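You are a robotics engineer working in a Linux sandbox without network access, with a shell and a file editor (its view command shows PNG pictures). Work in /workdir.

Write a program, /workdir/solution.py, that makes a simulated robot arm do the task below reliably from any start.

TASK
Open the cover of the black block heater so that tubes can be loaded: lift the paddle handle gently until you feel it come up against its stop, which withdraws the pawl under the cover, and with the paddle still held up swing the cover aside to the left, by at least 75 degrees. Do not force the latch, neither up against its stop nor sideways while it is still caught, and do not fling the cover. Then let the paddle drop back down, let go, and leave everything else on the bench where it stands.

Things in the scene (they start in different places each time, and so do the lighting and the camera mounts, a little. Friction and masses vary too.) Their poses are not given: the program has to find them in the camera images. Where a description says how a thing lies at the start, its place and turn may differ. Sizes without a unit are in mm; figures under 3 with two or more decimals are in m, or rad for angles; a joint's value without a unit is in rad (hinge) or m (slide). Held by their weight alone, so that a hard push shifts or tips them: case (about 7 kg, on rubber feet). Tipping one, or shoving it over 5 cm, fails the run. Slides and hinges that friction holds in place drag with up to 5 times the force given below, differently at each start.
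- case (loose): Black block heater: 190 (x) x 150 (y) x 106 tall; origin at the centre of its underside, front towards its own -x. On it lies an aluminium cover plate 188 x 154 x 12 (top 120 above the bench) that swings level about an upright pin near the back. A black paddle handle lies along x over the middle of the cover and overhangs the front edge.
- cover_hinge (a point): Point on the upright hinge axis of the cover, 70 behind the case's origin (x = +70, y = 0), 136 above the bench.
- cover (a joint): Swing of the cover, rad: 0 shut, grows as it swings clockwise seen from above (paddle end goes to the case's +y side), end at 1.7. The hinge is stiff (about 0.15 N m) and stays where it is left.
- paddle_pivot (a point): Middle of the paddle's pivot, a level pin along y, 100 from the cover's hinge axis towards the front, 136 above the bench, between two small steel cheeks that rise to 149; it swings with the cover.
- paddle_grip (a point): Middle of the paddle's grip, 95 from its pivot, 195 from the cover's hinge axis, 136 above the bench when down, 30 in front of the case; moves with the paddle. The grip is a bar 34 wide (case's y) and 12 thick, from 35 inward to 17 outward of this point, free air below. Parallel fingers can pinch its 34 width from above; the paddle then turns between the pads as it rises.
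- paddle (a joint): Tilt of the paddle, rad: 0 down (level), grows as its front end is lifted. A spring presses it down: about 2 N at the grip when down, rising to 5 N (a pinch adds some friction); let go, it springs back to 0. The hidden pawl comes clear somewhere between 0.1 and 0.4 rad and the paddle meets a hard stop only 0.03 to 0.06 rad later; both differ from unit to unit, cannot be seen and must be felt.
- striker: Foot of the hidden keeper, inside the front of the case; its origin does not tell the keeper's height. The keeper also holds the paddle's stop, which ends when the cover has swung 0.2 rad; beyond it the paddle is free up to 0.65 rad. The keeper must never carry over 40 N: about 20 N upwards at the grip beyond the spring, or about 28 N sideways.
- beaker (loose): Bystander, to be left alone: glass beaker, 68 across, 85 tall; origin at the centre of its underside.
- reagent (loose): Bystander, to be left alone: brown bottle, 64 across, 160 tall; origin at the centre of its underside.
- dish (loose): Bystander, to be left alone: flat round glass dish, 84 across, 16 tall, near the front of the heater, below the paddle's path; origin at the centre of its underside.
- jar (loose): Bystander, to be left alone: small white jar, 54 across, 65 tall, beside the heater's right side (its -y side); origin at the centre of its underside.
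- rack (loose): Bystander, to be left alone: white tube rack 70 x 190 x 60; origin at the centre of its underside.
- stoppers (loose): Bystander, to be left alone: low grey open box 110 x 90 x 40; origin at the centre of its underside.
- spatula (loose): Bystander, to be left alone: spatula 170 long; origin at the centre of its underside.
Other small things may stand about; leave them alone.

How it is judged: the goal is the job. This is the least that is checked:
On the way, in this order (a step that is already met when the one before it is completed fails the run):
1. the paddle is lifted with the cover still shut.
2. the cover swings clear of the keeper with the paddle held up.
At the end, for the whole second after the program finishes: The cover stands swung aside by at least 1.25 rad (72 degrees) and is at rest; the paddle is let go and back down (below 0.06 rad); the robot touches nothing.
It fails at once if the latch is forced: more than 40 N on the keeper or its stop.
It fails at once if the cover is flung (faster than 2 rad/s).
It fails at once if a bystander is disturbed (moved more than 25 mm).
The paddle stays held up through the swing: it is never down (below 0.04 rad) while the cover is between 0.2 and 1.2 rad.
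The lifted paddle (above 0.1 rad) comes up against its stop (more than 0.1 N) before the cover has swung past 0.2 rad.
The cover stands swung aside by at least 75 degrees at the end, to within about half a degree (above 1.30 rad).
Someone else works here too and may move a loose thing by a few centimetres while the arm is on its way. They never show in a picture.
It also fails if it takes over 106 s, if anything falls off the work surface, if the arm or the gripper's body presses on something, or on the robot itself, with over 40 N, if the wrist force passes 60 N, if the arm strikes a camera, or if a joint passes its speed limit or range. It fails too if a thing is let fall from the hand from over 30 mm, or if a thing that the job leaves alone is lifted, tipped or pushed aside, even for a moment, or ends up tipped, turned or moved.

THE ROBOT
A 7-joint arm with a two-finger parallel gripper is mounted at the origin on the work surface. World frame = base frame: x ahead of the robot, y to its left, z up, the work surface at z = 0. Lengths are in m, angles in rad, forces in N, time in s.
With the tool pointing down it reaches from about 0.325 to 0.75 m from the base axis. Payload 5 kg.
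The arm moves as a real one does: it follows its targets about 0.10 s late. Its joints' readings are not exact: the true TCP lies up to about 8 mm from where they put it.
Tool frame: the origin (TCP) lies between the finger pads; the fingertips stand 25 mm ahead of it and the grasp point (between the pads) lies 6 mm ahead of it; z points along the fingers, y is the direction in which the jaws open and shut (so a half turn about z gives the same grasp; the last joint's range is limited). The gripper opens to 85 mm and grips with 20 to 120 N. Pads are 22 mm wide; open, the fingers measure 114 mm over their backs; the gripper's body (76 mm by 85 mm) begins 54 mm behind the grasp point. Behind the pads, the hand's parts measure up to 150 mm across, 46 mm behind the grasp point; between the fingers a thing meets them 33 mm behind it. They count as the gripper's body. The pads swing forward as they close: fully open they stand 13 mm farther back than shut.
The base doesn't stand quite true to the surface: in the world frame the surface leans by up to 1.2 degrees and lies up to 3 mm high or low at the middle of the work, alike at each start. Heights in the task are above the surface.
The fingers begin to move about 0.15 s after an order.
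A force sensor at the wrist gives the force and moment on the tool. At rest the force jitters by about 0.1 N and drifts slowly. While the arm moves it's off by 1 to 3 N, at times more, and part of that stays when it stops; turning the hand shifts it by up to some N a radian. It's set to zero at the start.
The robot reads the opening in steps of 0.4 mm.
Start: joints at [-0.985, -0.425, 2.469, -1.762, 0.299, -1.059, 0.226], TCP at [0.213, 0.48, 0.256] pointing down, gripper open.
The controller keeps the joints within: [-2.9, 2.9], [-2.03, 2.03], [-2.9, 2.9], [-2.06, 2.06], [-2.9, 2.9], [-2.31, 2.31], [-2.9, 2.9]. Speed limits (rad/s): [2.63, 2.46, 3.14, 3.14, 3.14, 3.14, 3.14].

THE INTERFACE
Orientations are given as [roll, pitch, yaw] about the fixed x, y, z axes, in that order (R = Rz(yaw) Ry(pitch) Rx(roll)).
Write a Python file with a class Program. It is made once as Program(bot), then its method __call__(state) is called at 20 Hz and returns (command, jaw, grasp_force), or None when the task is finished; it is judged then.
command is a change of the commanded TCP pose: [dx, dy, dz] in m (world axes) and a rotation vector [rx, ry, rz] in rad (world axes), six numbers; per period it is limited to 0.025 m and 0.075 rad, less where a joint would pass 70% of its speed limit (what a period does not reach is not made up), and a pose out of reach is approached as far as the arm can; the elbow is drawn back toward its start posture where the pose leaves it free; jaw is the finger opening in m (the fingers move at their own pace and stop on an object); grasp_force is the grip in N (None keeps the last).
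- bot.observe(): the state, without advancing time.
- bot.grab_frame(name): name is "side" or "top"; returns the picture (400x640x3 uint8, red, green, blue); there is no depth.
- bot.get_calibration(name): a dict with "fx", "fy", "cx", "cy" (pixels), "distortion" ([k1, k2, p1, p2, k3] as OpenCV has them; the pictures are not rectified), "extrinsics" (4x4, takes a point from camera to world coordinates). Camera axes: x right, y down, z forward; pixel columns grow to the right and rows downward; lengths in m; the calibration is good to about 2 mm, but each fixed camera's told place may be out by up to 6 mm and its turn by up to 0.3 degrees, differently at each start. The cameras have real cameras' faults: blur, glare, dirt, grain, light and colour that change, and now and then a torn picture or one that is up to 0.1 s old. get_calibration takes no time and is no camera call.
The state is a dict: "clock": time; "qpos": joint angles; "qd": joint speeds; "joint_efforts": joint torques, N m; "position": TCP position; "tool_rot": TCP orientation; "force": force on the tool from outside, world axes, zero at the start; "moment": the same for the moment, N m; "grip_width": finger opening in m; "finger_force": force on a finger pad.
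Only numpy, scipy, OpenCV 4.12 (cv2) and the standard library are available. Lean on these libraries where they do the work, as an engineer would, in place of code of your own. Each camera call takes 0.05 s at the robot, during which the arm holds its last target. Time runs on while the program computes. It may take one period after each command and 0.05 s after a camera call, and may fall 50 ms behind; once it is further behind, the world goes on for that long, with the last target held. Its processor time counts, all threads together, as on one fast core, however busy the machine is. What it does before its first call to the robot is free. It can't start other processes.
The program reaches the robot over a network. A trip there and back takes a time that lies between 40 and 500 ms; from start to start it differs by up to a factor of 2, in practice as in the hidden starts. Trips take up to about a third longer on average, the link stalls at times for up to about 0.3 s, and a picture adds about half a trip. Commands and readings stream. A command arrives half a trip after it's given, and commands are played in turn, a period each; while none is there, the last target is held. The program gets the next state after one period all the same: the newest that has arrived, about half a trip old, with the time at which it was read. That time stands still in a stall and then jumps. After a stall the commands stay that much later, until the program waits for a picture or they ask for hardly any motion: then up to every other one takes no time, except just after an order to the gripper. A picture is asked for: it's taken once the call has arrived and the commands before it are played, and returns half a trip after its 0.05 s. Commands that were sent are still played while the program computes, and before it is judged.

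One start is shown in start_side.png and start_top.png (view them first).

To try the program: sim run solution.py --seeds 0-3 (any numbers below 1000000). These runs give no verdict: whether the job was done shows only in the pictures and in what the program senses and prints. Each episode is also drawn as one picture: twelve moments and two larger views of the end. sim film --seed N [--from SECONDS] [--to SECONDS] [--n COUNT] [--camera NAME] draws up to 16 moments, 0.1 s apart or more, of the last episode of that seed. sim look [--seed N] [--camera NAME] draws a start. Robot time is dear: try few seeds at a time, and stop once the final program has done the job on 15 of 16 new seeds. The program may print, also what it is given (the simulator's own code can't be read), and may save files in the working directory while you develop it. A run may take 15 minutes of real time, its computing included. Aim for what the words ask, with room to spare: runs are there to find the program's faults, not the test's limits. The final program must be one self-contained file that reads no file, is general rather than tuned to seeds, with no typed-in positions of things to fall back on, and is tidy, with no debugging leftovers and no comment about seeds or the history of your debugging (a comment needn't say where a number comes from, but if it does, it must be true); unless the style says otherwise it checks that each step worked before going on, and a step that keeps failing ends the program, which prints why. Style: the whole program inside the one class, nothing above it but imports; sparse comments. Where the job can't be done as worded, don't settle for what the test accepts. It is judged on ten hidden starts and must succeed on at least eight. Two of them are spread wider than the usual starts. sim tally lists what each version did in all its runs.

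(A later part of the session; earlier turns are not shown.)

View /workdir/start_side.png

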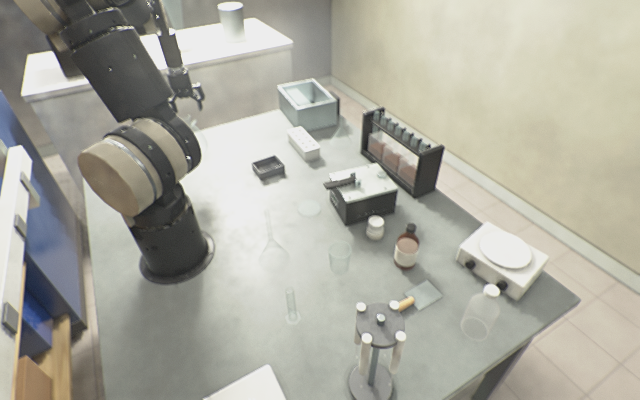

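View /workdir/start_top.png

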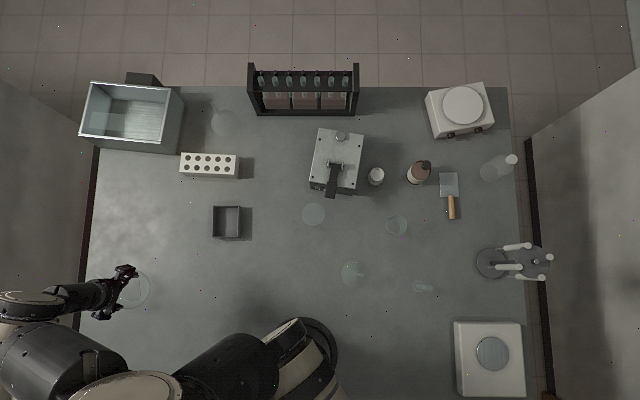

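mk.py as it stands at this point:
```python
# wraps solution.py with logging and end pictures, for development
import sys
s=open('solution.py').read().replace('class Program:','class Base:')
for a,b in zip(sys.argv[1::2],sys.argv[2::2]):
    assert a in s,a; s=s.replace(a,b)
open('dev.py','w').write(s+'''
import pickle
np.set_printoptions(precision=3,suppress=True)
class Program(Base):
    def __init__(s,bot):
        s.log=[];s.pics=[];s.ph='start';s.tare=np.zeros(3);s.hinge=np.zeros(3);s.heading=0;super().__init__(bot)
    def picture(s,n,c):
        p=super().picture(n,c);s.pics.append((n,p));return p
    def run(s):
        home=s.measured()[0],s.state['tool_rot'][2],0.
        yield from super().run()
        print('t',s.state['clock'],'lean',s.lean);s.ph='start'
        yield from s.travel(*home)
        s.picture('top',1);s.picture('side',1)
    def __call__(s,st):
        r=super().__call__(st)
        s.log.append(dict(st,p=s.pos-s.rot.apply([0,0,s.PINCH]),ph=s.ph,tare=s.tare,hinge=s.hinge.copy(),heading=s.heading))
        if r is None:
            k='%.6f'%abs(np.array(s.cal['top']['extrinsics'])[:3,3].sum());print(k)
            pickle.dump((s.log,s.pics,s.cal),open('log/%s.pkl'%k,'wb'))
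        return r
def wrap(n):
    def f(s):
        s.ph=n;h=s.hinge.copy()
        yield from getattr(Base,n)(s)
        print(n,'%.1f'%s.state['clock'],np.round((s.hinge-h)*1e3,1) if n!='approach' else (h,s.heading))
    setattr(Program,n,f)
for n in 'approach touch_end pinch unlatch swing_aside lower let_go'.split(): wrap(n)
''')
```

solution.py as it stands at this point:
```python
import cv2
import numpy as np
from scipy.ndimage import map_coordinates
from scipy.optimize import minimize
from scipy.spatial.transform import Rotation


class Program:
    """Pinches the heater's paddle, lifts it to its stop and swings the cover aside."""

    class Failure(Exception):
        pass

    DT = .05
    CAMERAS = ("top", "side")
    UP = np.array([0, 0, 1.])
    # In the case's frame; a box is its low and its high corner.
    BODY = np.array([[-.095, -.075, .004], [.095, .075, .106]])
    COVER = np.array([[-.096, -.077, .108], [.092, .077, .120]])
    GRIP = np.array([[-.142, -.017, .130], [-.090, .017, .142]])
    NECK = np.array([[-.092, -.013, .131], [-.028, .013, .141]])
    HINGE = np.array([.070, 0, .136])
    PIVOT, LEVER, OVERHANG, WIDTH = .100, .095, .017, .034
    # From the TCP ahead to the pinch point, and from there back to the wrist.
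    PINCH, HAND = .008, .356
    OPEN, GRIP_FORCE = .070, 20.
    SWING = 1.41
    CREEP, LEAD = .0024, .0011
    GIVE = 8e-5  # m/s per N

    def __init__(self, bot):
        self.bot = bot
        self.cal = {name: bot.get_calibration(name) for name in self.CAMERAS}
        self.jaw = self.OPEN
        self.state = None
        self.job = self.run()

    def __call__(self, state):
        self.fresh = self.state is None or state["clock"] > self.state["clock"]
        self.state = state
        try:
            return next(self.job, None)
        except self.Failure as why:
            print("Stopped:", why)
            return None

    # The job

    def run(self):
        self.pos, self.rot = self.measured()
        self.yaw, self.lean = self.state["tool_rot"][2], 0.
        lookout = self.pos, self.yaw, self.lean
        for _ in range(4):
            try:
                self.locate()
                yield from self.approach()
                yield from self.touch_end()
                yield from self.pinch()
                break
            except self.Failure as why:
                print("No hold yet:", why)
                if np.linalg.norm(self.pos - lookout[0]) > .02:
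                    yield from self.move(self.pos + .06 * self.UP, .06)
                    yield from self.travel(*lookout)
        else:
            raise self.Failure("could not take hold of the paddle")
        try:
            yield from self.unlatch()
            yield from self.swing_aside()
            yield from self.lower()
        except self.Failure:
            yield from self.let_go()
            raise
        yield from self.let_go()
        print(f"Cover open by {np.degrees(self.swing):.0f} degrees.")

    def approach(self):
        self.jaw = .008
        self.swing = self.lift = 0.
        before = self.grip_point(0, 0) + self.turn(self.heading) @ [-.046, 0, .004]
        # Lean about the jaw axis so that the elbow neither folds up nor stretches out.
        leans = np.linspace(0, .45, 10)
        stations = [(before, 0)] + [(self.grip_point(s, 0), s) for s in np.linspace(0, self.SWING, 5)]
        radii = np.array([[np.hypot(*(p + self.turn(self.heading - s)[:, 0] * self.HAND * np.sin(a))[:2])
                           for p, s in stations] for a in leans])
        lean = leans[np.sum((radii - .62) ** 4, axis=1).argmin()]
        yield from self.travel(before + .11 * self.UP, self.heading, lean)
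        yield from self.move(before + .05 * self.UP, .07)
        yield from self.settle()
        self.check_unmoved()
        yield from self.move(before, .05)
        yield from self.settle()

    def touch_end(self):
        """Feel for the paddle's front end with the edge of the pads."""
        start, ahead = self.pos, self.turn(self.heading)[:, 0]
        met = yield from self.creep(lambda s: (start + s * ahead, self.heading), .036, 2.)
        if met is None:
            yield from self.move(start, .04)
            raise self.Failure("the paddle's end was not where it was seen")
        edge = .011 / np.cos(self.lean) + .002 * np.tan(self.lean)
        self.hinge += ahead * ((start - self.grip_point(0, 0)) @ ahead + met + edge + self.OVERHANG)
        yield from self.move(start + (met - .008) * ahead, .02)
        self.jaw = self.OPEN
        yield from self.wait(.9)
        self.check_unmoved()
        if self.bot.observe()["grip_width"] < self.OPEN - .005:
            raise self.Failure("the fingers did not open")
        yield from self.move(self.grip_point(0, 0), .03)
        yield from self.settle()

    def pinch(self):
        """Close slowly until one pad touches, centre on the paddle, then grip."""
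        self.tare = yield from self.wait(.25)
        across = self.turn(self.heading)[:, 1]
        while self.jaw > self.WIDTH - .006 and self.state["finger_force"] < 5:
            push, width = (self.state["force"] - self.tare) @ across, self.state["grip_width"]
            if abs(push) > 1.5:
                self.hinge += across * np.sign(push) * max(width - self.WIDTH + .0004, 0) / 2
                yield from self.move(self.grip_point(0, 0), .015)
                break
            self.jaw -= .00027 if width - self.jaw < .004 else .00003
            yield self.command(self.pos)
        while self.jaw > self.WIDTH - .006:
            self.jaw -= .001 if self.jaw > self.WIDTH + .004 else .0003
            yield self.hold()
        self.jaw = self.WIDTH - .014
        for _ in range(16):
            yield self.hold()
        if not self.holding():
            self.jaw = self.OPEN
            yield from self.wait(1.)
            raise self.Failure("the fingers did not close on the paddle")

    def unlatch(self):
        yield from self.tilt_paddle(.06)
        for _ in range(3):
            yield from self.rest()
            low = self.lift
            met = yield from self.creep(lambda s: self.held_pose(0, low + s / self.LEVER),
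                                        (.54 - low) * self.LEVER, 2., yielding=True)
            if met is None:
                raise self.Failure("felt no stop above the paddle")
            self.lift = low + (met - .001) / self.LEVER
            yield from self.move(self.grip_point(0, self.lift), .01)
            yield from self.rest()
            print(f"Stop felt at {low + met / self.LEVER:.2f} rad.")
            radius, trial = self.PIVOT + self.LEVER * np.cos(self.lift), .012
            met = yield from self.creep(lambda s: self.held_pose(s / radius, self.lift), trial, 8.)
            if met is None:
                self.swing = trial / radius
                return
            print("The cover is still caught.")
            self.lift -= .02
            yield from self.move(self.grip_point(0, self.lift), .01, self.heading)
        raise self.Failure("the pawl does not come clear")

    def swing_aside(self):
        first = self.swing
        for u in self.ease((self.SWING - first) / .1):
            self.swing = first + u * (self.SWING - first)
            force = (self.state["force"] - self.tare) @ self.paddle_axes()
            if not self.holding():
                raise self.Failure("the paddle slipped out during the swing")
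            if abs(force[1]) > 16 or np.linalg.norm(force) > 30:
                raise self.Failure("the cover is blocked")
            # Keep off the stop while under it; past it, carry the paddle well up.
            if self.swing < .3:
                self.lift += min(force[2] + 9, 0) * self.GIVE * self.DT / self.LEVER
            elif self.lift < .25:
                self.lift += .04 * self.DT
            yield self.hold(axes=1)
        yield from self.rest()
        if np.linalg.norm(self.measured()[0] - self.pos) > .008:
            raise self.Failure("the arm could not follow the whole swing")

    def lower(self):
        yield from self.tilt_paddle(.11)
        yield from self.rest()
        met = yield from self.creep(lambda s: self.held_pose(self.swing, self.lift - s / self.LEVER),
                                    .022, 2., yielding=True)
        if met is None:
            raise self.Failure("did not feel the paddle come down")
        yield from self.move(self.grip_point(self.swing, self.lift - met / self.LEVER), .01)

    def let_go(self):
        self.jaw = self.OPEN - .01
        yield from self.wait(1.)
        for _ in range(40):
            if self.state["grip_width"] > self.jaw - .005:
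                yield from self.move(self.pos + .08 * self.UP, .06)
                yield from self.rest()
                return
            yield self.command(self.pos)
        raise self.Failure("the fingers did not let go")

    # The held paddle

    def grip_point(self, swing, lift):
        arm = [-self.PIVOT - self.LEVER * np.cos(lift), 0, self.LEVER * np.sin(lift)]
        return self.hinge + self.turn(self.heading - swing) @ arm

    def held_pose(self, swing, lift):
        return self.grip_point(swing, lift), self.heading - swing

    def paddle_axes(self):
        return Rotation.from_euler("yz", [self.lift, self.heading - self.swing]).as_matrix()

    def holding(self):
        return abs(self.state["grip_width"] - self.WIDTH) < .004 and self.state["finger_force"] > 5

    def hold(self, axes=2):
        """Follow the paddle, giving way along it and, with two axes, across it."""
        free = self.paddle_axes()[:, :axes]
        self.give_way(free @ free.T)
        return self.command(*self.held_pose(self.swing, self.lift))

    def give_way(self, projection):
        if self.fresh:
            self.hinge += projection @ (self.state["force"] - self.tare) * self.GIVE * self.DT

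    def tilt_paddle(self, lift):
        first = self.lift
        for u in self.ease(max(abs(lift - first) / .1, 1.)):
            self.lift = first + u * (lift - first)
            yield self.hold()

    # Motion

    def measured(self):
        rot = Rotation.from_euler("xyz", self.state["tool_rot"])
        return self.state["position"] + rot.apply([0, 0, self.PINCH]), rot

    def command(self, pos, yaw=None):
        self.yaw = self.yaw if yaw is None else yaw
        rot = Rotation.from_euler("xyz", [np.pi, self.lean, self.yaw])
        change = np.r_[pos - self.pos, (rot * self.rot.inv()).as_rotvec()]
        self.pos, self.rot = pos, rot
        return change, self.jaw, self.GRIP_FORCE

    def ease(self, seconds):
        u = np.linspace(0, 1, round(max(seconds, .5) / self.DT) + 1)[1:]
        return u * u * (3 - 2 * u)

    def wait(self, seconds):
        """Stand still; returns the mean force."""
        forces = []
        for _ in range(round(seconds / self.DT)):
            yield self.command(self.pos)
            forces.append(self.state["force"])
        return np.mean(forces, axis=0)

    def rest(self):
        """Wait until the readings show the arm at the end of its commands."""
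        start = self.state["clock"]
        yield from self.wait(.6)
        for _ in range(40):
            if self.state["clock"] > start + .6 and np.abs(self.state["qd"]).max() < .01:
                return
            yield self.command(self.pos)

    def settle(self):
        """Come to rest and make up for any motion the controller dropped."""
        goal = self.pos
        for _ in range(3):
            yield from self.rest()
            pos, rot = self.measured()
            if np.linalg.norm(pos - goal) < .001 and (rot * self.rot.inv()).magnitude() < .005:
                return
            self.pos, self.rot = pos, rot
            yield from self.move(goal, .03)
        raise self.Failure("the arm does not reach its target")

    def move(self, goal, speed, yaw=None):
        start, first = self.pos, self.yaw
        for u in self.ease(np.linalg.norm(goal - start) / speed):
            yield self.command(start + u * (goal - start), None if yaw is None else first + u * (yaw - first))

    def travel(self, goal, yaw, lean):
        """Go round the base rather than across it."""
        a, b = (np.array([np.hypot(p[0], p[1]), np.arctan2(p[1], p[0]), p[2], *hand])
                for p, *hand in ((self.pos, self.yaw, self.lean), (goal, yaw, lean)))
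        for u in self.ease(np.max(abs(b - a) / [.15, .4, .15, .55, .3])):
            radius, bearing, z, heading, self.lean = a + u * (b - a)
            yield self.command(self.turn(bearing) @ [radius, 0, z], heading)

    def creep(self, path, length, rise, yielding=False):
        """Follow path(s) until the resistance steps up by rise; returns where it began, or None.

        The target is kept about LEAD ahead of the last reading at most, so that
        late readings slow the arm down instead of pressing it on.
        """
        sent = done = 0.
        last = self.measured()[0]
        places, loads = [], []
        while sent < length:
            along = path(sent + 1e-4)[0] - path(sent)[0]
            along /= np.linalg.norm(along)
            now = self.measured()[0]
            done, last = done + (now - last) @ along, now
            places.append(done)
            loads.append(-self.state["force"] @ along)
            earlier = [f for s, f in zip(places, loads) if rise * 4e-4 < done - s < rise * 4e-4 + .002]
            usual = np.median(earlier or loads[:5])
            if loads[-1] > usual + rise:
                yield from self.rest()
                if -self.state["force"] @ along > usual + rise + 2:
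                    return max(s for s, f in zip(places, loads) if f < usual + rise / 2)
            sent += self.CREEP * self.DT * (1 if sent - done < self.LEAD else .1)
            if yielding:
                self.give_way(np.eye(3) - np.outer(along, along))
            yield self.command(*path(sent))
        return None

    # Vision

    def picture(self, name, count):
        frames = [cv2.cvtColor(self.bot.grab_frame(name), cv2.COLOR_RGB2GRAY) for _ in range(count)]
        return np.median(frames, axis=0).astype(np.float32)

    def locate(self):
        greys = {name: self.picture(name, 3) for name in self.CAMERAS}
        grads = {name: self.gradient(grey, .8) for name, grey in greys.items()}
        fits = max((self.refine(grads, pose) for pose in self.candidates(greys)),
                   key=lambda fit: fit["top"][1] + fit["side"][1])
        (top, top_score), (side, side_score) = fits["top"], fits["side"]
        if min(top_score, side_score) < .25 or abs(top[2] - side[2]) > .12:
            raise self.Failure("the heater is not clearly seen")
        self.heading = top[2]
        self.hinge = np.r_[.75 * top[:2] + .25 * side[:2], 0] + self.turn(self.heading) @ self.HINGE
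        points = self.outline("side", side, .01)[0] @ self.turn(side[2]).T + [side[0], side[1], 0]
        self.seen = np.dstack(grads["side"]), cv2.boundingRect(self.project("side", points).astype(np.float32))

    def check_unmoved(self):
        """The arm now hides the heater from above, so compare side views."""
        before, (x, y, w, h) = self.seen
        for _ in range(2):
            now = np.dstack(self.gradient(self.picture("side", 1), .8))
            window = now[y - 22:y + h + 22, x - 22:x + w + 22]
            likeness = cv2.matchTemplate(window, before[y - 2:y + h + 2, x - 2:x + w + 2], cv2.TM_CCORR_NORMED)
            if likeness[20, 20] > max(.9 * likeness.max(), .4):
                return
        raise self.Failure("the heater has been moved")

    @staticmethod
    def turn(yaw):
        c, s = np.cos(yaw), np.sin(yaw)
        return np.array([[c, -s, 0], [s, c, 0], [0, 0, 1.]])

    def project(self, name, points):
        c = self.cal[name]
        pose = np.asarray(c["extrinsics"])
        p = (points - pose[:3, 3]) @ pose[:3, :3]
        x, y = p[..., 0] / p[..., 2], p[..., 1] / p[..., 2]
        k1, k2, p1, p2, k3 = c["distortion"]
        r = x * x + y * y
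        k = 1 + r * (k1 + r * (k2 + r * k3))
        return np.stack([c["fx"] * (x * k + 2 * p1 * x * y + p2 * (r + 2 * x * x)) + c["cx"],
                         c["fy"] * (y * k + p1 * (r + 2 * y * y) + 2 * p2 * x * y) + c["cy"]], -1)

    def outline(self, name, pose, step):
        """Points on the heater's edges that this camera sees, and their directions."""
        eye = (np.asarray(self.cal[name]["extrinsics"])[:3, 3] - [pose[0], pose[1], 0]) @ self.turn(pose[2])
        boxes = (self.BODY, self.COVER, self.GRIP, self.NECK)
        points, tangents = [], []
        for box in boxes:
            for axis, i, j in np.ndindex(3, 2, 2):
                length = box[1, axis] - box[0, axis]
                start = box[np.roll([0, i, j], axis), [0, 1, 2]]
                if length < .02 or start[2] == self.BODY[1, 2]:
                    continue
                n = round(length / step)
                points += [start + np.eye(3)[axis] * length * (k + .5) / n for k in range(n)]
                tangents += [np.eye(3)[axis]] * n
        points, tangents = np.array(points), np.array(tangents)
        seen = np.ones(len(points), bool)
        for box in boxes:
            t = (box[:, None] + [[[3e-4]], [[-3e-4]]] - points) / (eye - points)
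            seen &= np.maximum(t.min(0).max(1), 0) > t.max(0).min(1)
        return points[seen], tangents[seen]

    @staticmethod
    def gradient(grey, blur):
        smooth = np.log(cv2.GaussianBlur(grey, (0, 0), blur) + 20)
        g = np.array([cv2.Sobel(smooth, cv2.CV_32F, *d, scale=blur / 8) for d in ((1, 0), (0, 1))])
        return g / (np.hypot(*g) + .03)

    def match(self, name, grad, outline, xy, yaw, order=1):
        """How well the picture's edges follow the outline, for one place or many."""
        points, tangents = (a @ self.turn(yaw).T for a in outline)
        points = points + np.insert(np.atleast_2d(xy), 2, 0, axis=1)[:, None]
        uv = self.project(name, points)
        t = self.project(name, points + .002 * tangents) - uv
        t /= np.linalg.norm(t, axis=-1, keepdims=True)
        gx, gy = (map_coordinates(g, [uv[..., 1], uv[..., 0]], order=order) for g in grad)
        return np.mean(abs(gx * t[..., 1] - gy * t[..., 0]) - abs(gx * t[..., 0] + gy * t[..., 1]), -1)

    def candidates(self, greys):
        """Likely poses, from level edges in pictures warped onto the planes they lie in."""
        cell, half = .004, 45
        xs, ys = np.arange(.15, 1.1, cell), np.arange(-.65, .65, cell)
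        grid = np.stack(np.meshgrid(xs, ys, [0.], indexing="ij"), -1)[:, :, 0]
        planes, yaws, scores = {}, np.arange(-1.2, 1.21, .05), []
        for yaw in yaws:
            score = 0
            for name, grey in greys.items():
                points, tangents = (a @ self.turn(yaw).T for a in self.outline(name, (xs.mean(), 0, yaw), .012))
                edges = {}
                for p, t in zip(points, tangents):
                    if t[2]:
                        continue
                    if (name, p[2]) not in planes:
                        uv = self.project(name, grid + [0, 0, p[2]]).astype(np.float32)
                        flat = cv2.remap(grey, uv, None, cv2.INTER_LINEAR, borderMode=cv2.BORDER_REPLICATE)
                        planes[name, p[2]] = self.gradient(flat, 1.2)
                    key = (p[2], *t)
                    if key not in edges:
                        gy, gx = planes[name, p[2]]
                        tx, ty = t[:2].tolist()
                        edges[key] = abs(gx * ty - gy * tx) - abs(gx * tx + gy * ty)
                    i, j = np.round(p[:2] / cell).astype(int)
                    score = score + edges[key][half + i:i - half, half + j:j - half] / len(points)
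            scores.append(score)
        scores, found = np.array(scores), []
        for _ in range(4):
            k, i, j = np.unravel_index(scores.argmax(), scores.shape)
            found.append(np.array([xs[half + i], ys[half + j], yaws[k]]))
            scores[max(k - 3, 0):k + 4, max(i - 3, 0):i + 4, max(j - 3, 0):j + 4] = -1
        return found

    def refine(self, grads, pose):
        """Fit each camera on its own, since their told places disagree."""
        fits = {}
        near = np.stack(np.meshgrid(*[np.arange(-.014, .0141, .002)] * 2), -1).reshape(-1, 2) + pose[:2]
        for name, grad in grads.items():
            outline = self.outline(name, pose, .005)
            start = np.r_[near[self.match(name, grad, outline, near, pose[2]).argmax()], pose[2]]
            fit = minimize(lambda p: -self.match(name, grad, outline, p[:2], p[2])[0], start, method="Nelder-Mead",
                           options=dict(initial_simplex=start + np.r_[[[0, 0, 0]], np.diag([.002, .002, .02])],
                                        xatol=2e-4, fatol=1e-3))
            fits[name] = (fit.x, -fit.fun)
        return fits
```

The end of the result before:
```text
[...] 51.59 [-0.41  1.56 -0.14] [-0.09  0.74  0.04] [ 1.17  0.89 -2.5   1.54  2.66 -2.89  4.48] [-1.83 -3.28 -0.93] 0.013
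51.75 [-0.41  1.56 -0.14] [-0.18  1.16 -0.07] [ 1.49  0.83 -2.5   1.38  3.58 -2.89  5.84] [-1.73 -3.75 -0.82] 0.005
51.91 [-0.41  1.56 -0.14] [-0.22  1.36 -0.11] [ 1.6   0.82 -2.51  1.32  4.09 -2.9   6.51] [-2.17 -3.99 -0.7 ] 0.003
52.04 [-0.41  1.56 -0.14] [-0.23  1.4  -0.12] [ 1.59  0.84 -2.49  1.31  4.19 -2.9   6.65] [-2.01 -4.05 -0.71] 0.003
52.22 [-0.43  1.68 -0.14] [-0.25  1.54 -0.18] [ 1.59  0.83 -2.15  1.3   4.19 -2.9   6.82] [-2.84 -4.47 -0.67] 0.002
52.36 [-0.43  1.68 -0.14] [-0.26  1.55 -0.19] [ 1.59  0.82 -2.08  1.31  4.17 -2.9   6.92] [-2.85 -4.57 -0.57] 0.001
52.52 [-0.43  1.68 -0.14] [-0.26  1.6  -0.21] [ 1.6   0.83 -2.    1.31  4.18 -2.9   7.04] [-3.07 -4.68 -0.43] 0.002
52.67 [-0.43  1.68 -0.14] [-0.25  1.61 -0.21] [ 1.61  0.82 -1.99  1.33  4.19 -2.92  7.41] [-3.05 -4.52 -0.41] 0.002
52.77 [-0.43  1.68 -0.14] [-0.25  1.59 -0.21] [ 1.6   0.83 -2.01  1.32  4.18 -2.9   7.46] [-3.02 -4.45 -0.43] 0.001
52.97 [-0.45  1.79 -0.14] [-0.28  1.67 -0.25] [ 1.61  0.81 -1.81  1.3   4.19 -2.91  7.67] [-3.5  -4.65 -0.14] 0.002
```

```bash
cd /workdir; python3 - <<'E'
s=open('solution.py').read()
def sub(a,b):
    global s
    assert s.count(a)==1,a; s=s.replace(a,b)
def block(a,b,t):
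    global s
    s=s[:s.index(a)]+t+s[s.index(b):]
block('    def unlatch(self)','    def let_go(self)','''    def unlatch(self):
        yield from self.tilt_paddle(.07)
        for _ in range(4):
            if not (yield from self.lift_to_stop()):
                continue
            if (yield from self.swing_to(.07, 12.)):
                return
            print("The cover is still caught.")
            self.swing = 0.
            yield from self.move(self.grip_point(0, self.lift), .01, self.heading)
        raise self.Failure("the pawl does not come clear")

    def lift_to_stop(self):
        yield from self.rest()
        low = self.lift
        contact = yield from self.creep(lambda s: self.grip_point(0, low + s / self.LEVER),
                                        (.54 - low) * self.LEVER, .0024, yielding=True)
        if contact is None:
            raise self.Failure("felt no stop above the paddle")
        met, sent, spring = contact
        self.lift, self.press = low + sent / self.LEVER, spring + 2
        yield from self.rest()
        if -self.load()[2] < self.press:
            return False
        print(f"Stop felt at {low + met / self.LEVER:.2f} rad, with {-self.load()[2] - spring:.0f} N.")
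        for _ in range(30):
            yield self.hold(along=1, across=1, up=1.5)
        return True

    def swing_to(self, goal, most):
        """Swing, slowly where the pawl could catch; False if it takes more than most newtons."""
        angles = [0, .06, .1, .22, .45, self.SWING - .2, self.SWING]
        rates = [.014, .014, .05, .07, .2, .2, .03]
        while self.swing < goal:
            if not self.holding():
                raise self.Failure("the paddle slipped out")
            if -self.load()[1] > most or np.linalg.norm(self.load()) > 30:
                return False
            if self.stale < 3:
                self.swing += np.interp(self.swing, angles, rates) * self.DT
            if self.swing > .3 and self.lift < .25:
                self.lift += .05 * self.DT
            yield self.hold(along=1, up=self.swing < .22)
        return True

    def swing_aside(self):
        if not (yield from self.swing_to(self.SWING, 16.)):
            raise self.Failure("the cover is blocked")
        yield from self.rest()
        if np.linalg.norm(self.measured()[0] - self.pos) > .008:
            raise self.Failure("the arm could not follow the whole swing")

    def lower(self):
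        yield from self.tilt_paddle(.1)
        yield from self.rest()
        contact = yield from self.creep(lambda s: self.grip_point(self.swing, self.lift - s / self.LEVER),
                                        .022, .003, yielding=True)
        if contact is None:
            raise self.Failure("did not feel the paddle come down")

''')
block('    def held_pose','    # Motion','''    def paddle_axes(self):
        return Rotation.from_euler("yz", [self.lift, self.heading - self.swing]).as_matrix()

    def load(self):
        return (self.state["force"] - self.tare) @ self.paddle_axes()

    def holding(self):
        return abs(self.state["grip_width"] - self.WIDTH) < .004 and self.state["finger_force"] > 5

    def hold(self, along=0, across=0, up=0):
        """Follow the paddle, giving way on the chosen axes; up keeps it lightly on its stop."""
        if not self.stale:
            give = (self.load() + [0, 0, self.press]) * [along, across, up] * self.GIVE * self.DT
            self.hinge += self.paddle_axes()[:, :2] @ give[:2]
            self.lift += give[2] / self.LEVER
        return self.command(self.grip_point(self.swing, self.lift), self.heading - self.swing)

    def tilt_paddle(self, lift):
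        first = self.lift
        for u in self.ease(max(abs(lift - first) / .14, 1.)):
            self.lift = first + u * (lift - first)
            yield self.hold(along=1, across=1)

''')
block('    def creep(self','    # Vision','''    def creep(self, path, length, speed, yielding=False):
        """Follow path(s) until the resistance steps up.

        Returns where that began, where the target stands and the resistance before it, or None.
        Late readings slow the target down, which bounds the force of the overshoot.
        """
        sent = done = 0.
        last = self.measured()[0]
        places, loads = [], []
        while sent < length:
            along = path(sent + 1e-4) - path(sent)
            along /= np.linalg.norm(along)
            now, force = self.measured()[0], self.state["force"] - self.tare
            done, last = done + (now - last) @ along, now
            places.append(done)
            loads.append(-force @ along)
            usual = np.median([f for s, f in zip(places, loads) if .001 < done - s < .004] or loads[:5])
            if loads[-1] > min(usual + 4, 18):
                return max(s for s, f in zip(places, loads) if f < usual + 1), sent, usual
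            wary = sent - done > speed * self.LEAD or loads[-1] > usual + 2
            sent += speed * self.DT * (.15 if wary else 1)
            if yielding and not self.stale:
                self.hinge += (force + loads[-1] * along) * self.GIVE * self.DT
            yield self.command(path(sent))
        return None

''')
sub("    CREEP, LEAD = .0024, .0011\n    GIVE = 8e-5","    LEAD = .45  # s of travel that a creeping target may run ahead of the reading\n    GIVE = 5e-5")
sub("""        self.state = None
""","""        self.state, self.stale = None, 0
""")
sub("""        self.fresh = self.state is None or state["clock"] > self.state["clock"]
""","""        self.stale = self.stale + 1 if self.state and state["clock"] <= self.state["clock"] else 0
""")
sub("self.swing = self.lift = 0.","self.swing = self.lift = self.press = 0.")
sub("np.linspace(0, .45, 10)","np.linspace(0, .4, 9)")
sub("""        met = yield from self.creep(lambda s: (start + s * ahead, self.heading), .036, 2.)
        if met is None:""","""        self.tare = yield from self.wait(.15)
        contact = yield from self.creep(lambda s: start + s * ahead, .036, .004)
        if contact is None:""")
sub("        edge = .011","        met = contact[0]\n        edge = .011")
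s=s.replace("yield self.hold()","yield self.hold(along=1, across=1)")
sub("        change = np.r_[pos - self.pos, (rot","        shift = pos - self.pos - rot.apply([0, 0, self.PINCH]) + self.rot.apply([0, 0, self.PINCH])\n        change = np.r_[shift, (rot")
sub("< .001 and (rot * self.rot.inv()).magnitude() < .005","< .002 and (rot * self.rot.inv()).magnitude() < .01")
sub("""        start, ahead = self.pos, self.turn(self.heading)[:, 0]
""","""        start, ahead = self.pos, self.turn(self.heading)[:, 0]
        gap = (self.grip_point(0, 0) - self.measured()[0]) @ ahead - self.OVERHANG
""")
sub("((start - self.grip_point(0, 0)) @ ahead + met + edge + self.OVERHANG)","(met + edge - gap)")
open('solution.py','w').write(s)
E
cat > ana.py <<'E'
import pickle,sys,glob,os,numpy as np,cv2
from solution import Program
np.set_printoptions(precision=2,suppress=True,linewidth=200)
lim=np.array([2.9,2.03,2.9,2.06,2.9,2.31,2.9]);T=[]
for f in sorted(glob.glob('log/*.pkl'),key=os.path.getmtime)[-int(sys.argv[1]):]:
    L,pics,cal=pickle.load(open(f,'rb'));print(f,'margin',(lim-abs(np.array([l['qpos'] for l in L]))).min(0))
    o=''
    for ph in 'touch_end pinch unlatch swing_aside lower'.split():
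        F=np.array([(l['force']-l['tare'])@Program.turn(l['tool_rot'][2]) for l in L if l['ph']==ph])
        if len(F): o+=' %s %s..%s'%(ph[:5],F.min(0).round().astype(int),F.max(0).round().astype(int))
    print(' ',o)
    P=Program.__new__(Program);P.cal=cal
    it=iter(pics);P.picture=lambda n,c:next(it)[1];P.locate();b,(x,y,w,h)=P.seen;o=[]
    for n,p in pics[2:-2]:
        if n=='side':
            m=cv2.matchTemplate(np.dstack(P.gradient(p,.8))[y-22:y+h+22,x-22:x+w+22],b[y-2:y+h+2,x-2:x+w+2],cv2.TM_CCORR_NORMED);o.append('%.2f/%.2f'%(m[20,20],m.max()))
    if pics[-2][0]!='top': continue
    hd=L[-1]['heading'];g=P.gradient(pics[-2][1],.8);best=[]
    P.BODY=np.array([[0,0,.1],[.001,.001,.106]])
    for a in(1.3,1.4,1.5):
        best.append(P.refine({'top':g},np.r_[(L[-1]['hinge']-P.turn(hd-a)@P.HINGE)[:2],hd-a])['top'])
    p,sc=max(best,key=lambda b:b[1]);print('   like',o,'cover deg %.1f score %.2f'%(np.degrees(hd-p[2]),sc))
E
python3 mk.py; sim run dev.py --seeds 0-3; python3 ana.py 4;python3 plot.py f 1.493527 1.507948 1.541576 1.538663
```

View /workdir/pics/plot.png

```text
seed 0: ran (80.03 s, 0.84 s of it while the program computed)
  peaks (forces smoothed over 0.04 s; joint_speed as a share of its limit): {'wrist_N': 17.15, 'joint_speed': 0.25}
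  printed:
    approach 11.9 (array([ 0.616, -0.123,  0.136]), np.float64(-0.41369093273714896))
    touch_end 19.8 [-2.6  1.1  0. ]
    pinch 28.7 [1.9 4.2 0. ]
    Stop felt at 0.38 rad, with 11 N.
    unlatch 50.3 [-0.2 -0.   0. ]
    swing_aside 63.4 [0.  0.1 0. ]
    lower 68.7 [-0.2  0.3  0.1]
    let_go 72.2 [0. 0. 0.]
    Cover open by 81 degrees.
    t 72.2333 lean 0.4
    1.493527
seed 1: ran (76.71 s, 0.86 s of it while the program computed)
  peaks (forces smoothed over 0.04 s; joint_speed as a share of its limit): {'wrist_N': 14.96, 'joint_speed': 0.22}
  printed:
    approach 12.4 (array([ 0.636, -0.093,  0.136]), np.float64(0.17351202030432578))
    touch_end 23.4 [5.1 0.9 0. ]
    pinch 32.6 [ 0.5 -1.9  0. ]
    Stop felt at 0.25 rad, with 9 N.
    unlatch 49.2 [-0.4 -0.2  0.1]
    swing_aside 61.9 [-0.6  1.1  0.3]
    lower 66.7 [-0.2  0.6  0.1]
    let_go 69.9 [0. 0. 0.]
    Cover open by 81 degrees.
    t 69.9167 lean 0.4
    1.507948
seed 2: ran (76.59 s, 0.82 s of it while the program computed)
  peaks (forces smoothed over 0.04 s; joint_speed as a share of its limit): {'wrist_N': 19.1, 'joint_speed': 0.24}
  printed:
    approach 11.9 (array([ 0.717, -0.095,  0.136]), np.float64(0.07816978296335948))
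    touch_end 19.6 [-4.1 -0.3  0. ]
    pinch 28.9 [0.  1.3 0. ]
    Stop felt at 0.33 rad, with 12 N.
    unlatch 48.7 [-0.5 -0.2  0.2]
    swing_aside 61.8 [-0.2  0.5  0.2]
    lower 66.8 [-0.1 -0.3  0. ]
    let_go 69.8 [0. 0. 0.]
    Cover open by 81 degrees.
    t 69.8417 lean 0.25
    1.541576
seed 3: ran (74.93 s, 0.84 s of it while the program computed)
  peaks (forces smoothed over 0.04 s; joint_speed as a share of its limit): {'wrist_N': 16.42, 'joint_speed': 0.23}
  printed:
    approach 12.9 (array([ 0.667, -0.155,  0.136]), np.float64(0.23781811100798583))
    touch_end 24.4 [3.7 0.9 0. ]
    pinch 32.5 [-1.6  7.3  0. ]
    Stop felt at 0.19 rad, with 8 N.
    unlatch 47.1 [ 0.1  0.  -0. ]
    swing_aside 59.8 [-0.1  0.4  0.1]
    lower 64.9 [-0.2 -0.1  0. ]
    let_go 67.8 [0. 0. 0.]
    Cover open by 81 degrees.
    t 67.85 lean 0.4
    1.538663
seed 0 drawn, picture: /workdir/pics/film_40_0.png
seed 1 drawn, picture: /workdir/pics/film_40_1.png
seed 2 drawn, picture: /workdir/pics/film_40_2.png
seed 3 drawn, picture: /workdir/pics/film_40_3.png
4 run
log/1.507948.pkl margin [0.34 1.21 0.09 0.25 2.1  0.91 1.66]
   touch [-9 -1 -1]..[1 1 1] pinch [ 0 -4  0]..[2 3 3] unlat [ -7  -6 -15]..[6 3 2] swing [-10  -6  -9]..[ 7 -1 -2] lower [-7 -5 -2]..[3 3 4]
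   like ['0.88/0.88', '0.79/0.79'] cover deg 80.0 score 0.56
log/1.541576.pkl margin [0.31 1.08 0.08 0.3  2.23 0.95 1.41]
   touch [-11  -1  -1]..[0 2 2] pinch [-3 -5  0]..[ 3 12  5] unlat [ -7  -6 -19]..[4 3 4] swing [-10  -5 -11]..[ 5 -2 -2] lower [-8 -6 -3]..[9 3 3]
   like ['0.90/0.90', '0.85/0.85'] cover deg 80.5 score 0.50
log/1.538663.pkl margin [0.19 1.13 0.09 0.3  2.14 0.86 1.77]
   touch [-9 -1 -1]..[1 1 1] pinch [ 0 -3  0]..[ 6 15  7] unlat [ -5  -6 -14]..[3 4 4] swing [-5 -6 -8]..[ 5 -2 -2] lower [-4 -5 -2]..[6 1 3]
   like ['0.76/0.76', '0.70/0.70'] cover deg 80.3 score 0.43
log/1.493527.pkl margin [0.29 1.19 0.07 0.24 2.05 0.9  1.15]
   touch [-12  -1  -1]..[2 3 2] pinch [-5 -5 -1]..[ 4 13  5] unlat [ -8  -7 -17]..[ 5  3 -1] swing [-6 -8 -8]..[ 0 -2 -2] lower [-4 -6 -3]..[3 2 1]
   like ['0.97/0.97', '0.90/0.90'] cover deg 80.8 score 0.52
```

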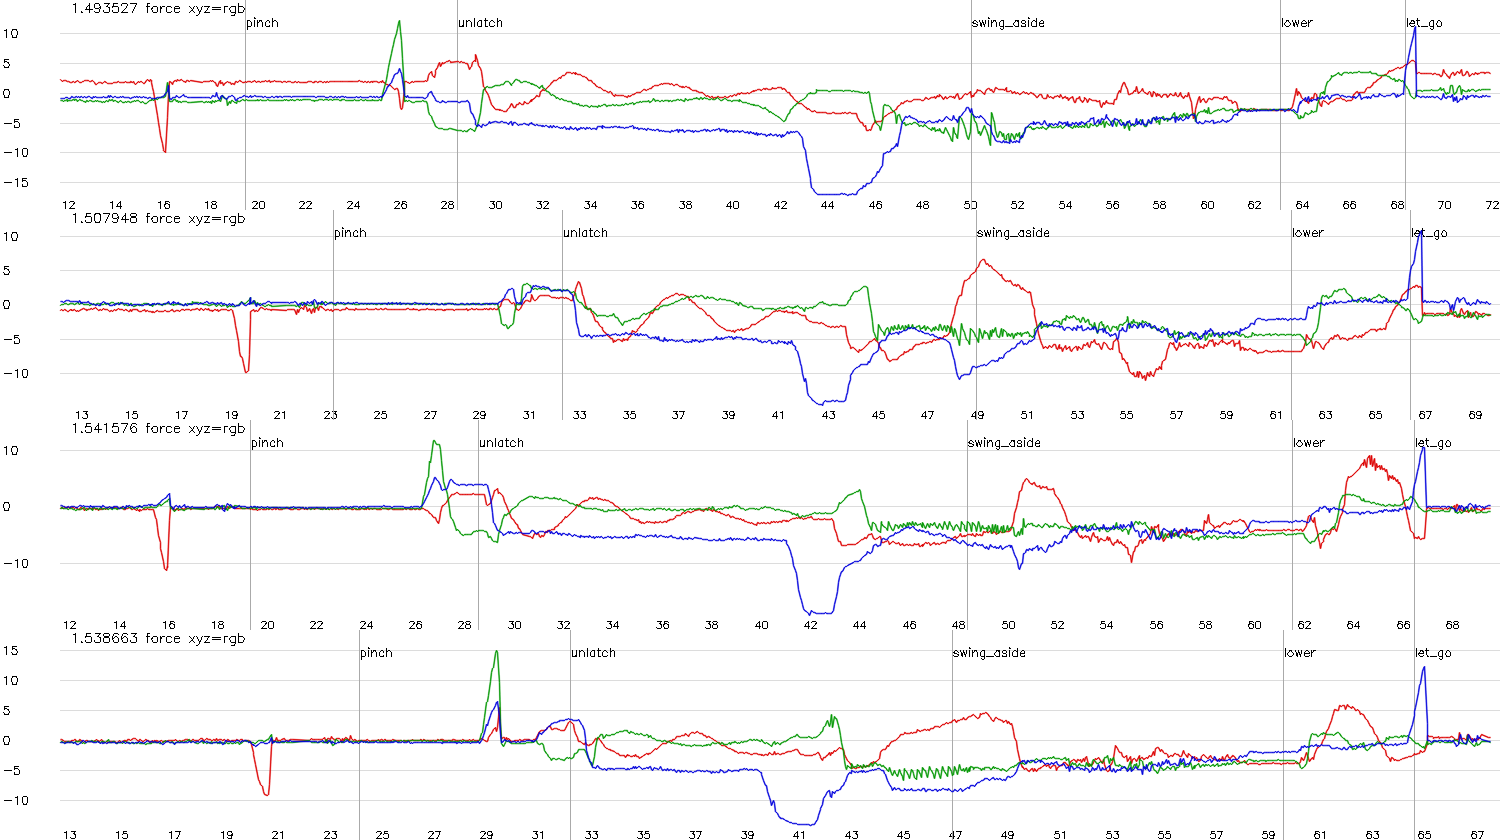

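```bash
cd /workdir; python3 -c "
import pickle,numpy as np,glob
np.set_printoptions(precision=2,suppress=True,linewidth=220)
for f in glob.glob('log/*'):
    L=pickle.load(open(f,'rb'))[0]
    F=np.array([l['force']-l['tare'] for l in L if l['ph']=='pinch'][6:75]);print(F.std(0),abs(F).max(0),np.diff([l['clock'] for l in L if l['ph']=='unlatch']).max())
    print({p:round(float(max(l['qpos'][2] for l in L if l['ph']==p)),2) for p in dict.fromkeys(l['ph'] for l in L)})
for l in L[::60]: print(l['ph'],l['qpos'])
"
cat > key.py <<'E'
import numpy as np
class Program:
    def __init__(s,b): print('%.6f'%abs(np.array(b.get_calibration('top')['extrinsics'])[:3,3].sum()))
    def __call__(s,st): return None
E
sim run key.py --seeds 8-31 | grep -oE '^seed [0-9]+:|1\.[0-9]{6}' | paste - - | grep -E '477249|536665|527120|517381|532604|545437|535910|543958'
```

```text
[0.07 0.07 0.06] [0.23 0.21 0.19] 0.10829999999999984
{'approach': 2.62, 'touch_end': 2.65, 'pinch': 2.66, 'unlatch': 2.66, 'swing_aside': 2.72, 'lower': 2.75, 'let_go': 2.75, 'start': 2.81}
[0.06 0.05 0.07] [0.29 0.15 0.2 ] 0.158299999999997
{'approach': 2.62, 'touch_end': 2.66, 'pinch': 2.67, 'unlatch': 2.67, 'swing_aside': 2.72, 'lower': 2.75, 'let_go': 2.75, 'start': 2.81}
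[0.06 0.07 0.06] [0.21 0.16 0.17] 0.1750000000000007
{'approach': 2.68, 'touch_end': 2.71, 'pinch': 2.73, 'unlatch': 2.73, 'swing_aside': 2.72, 'lower': 2.76, 'let_go': 2.76, 'start': 2.83}
[0.07 0.08 0.06] [0.2  0.23 0.24] 0.25840000000000174
{'approach': 2.64, 'touch_end': 2.67, 'pinch': 2.68, 'unlatch': 2.68, 'swing_aside': 2.71, 'lower': 2.75, 'let_go': 2.75, 'start': 2.82}
approach [-0.99 -0.42  2.47 -1.76  0.3  -1.06  0.23]
approach [-2.24 -0.59  2.43 -1.59  0.39 -1.33 -0.11]
approach [-2.49 -0.66  2.57 -1.64  0.38 -1.21 -0.13]
touch_end [-2.53 -0.73  2.64 -1.68  0.4  -1.1  -0.13]
touch_end [-2.55 -0.75  2.65 -1.63  0.39 -1.12 -0.12]
touch_end [-2.57 -0.79  2.67 -1.55  0.39 -1.15 -0.11]
pinch [-2.59 -0.81  2.68 -1.51  0.39 -1.17 -0.11]
pinch [-2.59 -0.81  2.68 -1.51  0.39 -1.17 -0.1 ]
pinch [-2.59 -0.81  2.68 -1.51  0.38 -1.17 -0.1 ]
unlatch [-2.59 -0.8   2.68 -1.51  0.38 -1.18 -0.1 ]
unlatch [-2.58 -0.79  2.67 -1.5   0.38 -1.2  -0.1 ]
unlatch [-2.58 -0.78  2.66 -1.49  0.38 -1.22 -0.1 ]
unlatch [-2.58 -0.78  2.66 -1.48  0.37 -1.24 -0.09]
unlatch [-2.58 -0.77  2.65 -1.47  0.37 -1.25 -0.09]
unlatch [-2.58 -0.77  2.65 -1.47  0.38 -1.25 -0.07]
swing_aside [-2.57 -0.77  2.65 -1.47  0.39 -1.25 -0.03]
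swing_aside [-2.54 -0.77  2.64 -1.47  0.44 -1.25  0.12]
swing_aside [-2.49 -0.8   2.63 -1.39  0.57 -1.26  0.57]
swing_aside [-2.5  -0.9   2.65 -1.17  0.67 -1.25  1.21]
swing_aside [-2.54 -0.93  2.7  -1.08  0.64 -1.24  1.43]
lower [-2.55 -0.94  2.74 -1.1   0.62 -1.19  1.43]
let_go [-2.55 -0.94  2.75 -1.11  0.62 -1.17  1.43]
start [-2.54 -0.87  2.71 -1.02  0.59 -1.33  1.49]
start [-1.73 -0.6   2.82 -1.4   0.27 -1.24  0.8 ]
seed 8:	1.543958
seed 11:	1.517381
seed 12:	1.527120
seed 14:	1.535910
seed 19:	1.532604
seed 21:	1.545437
seed 22:	1.477249
seed 31:	1.536665
```

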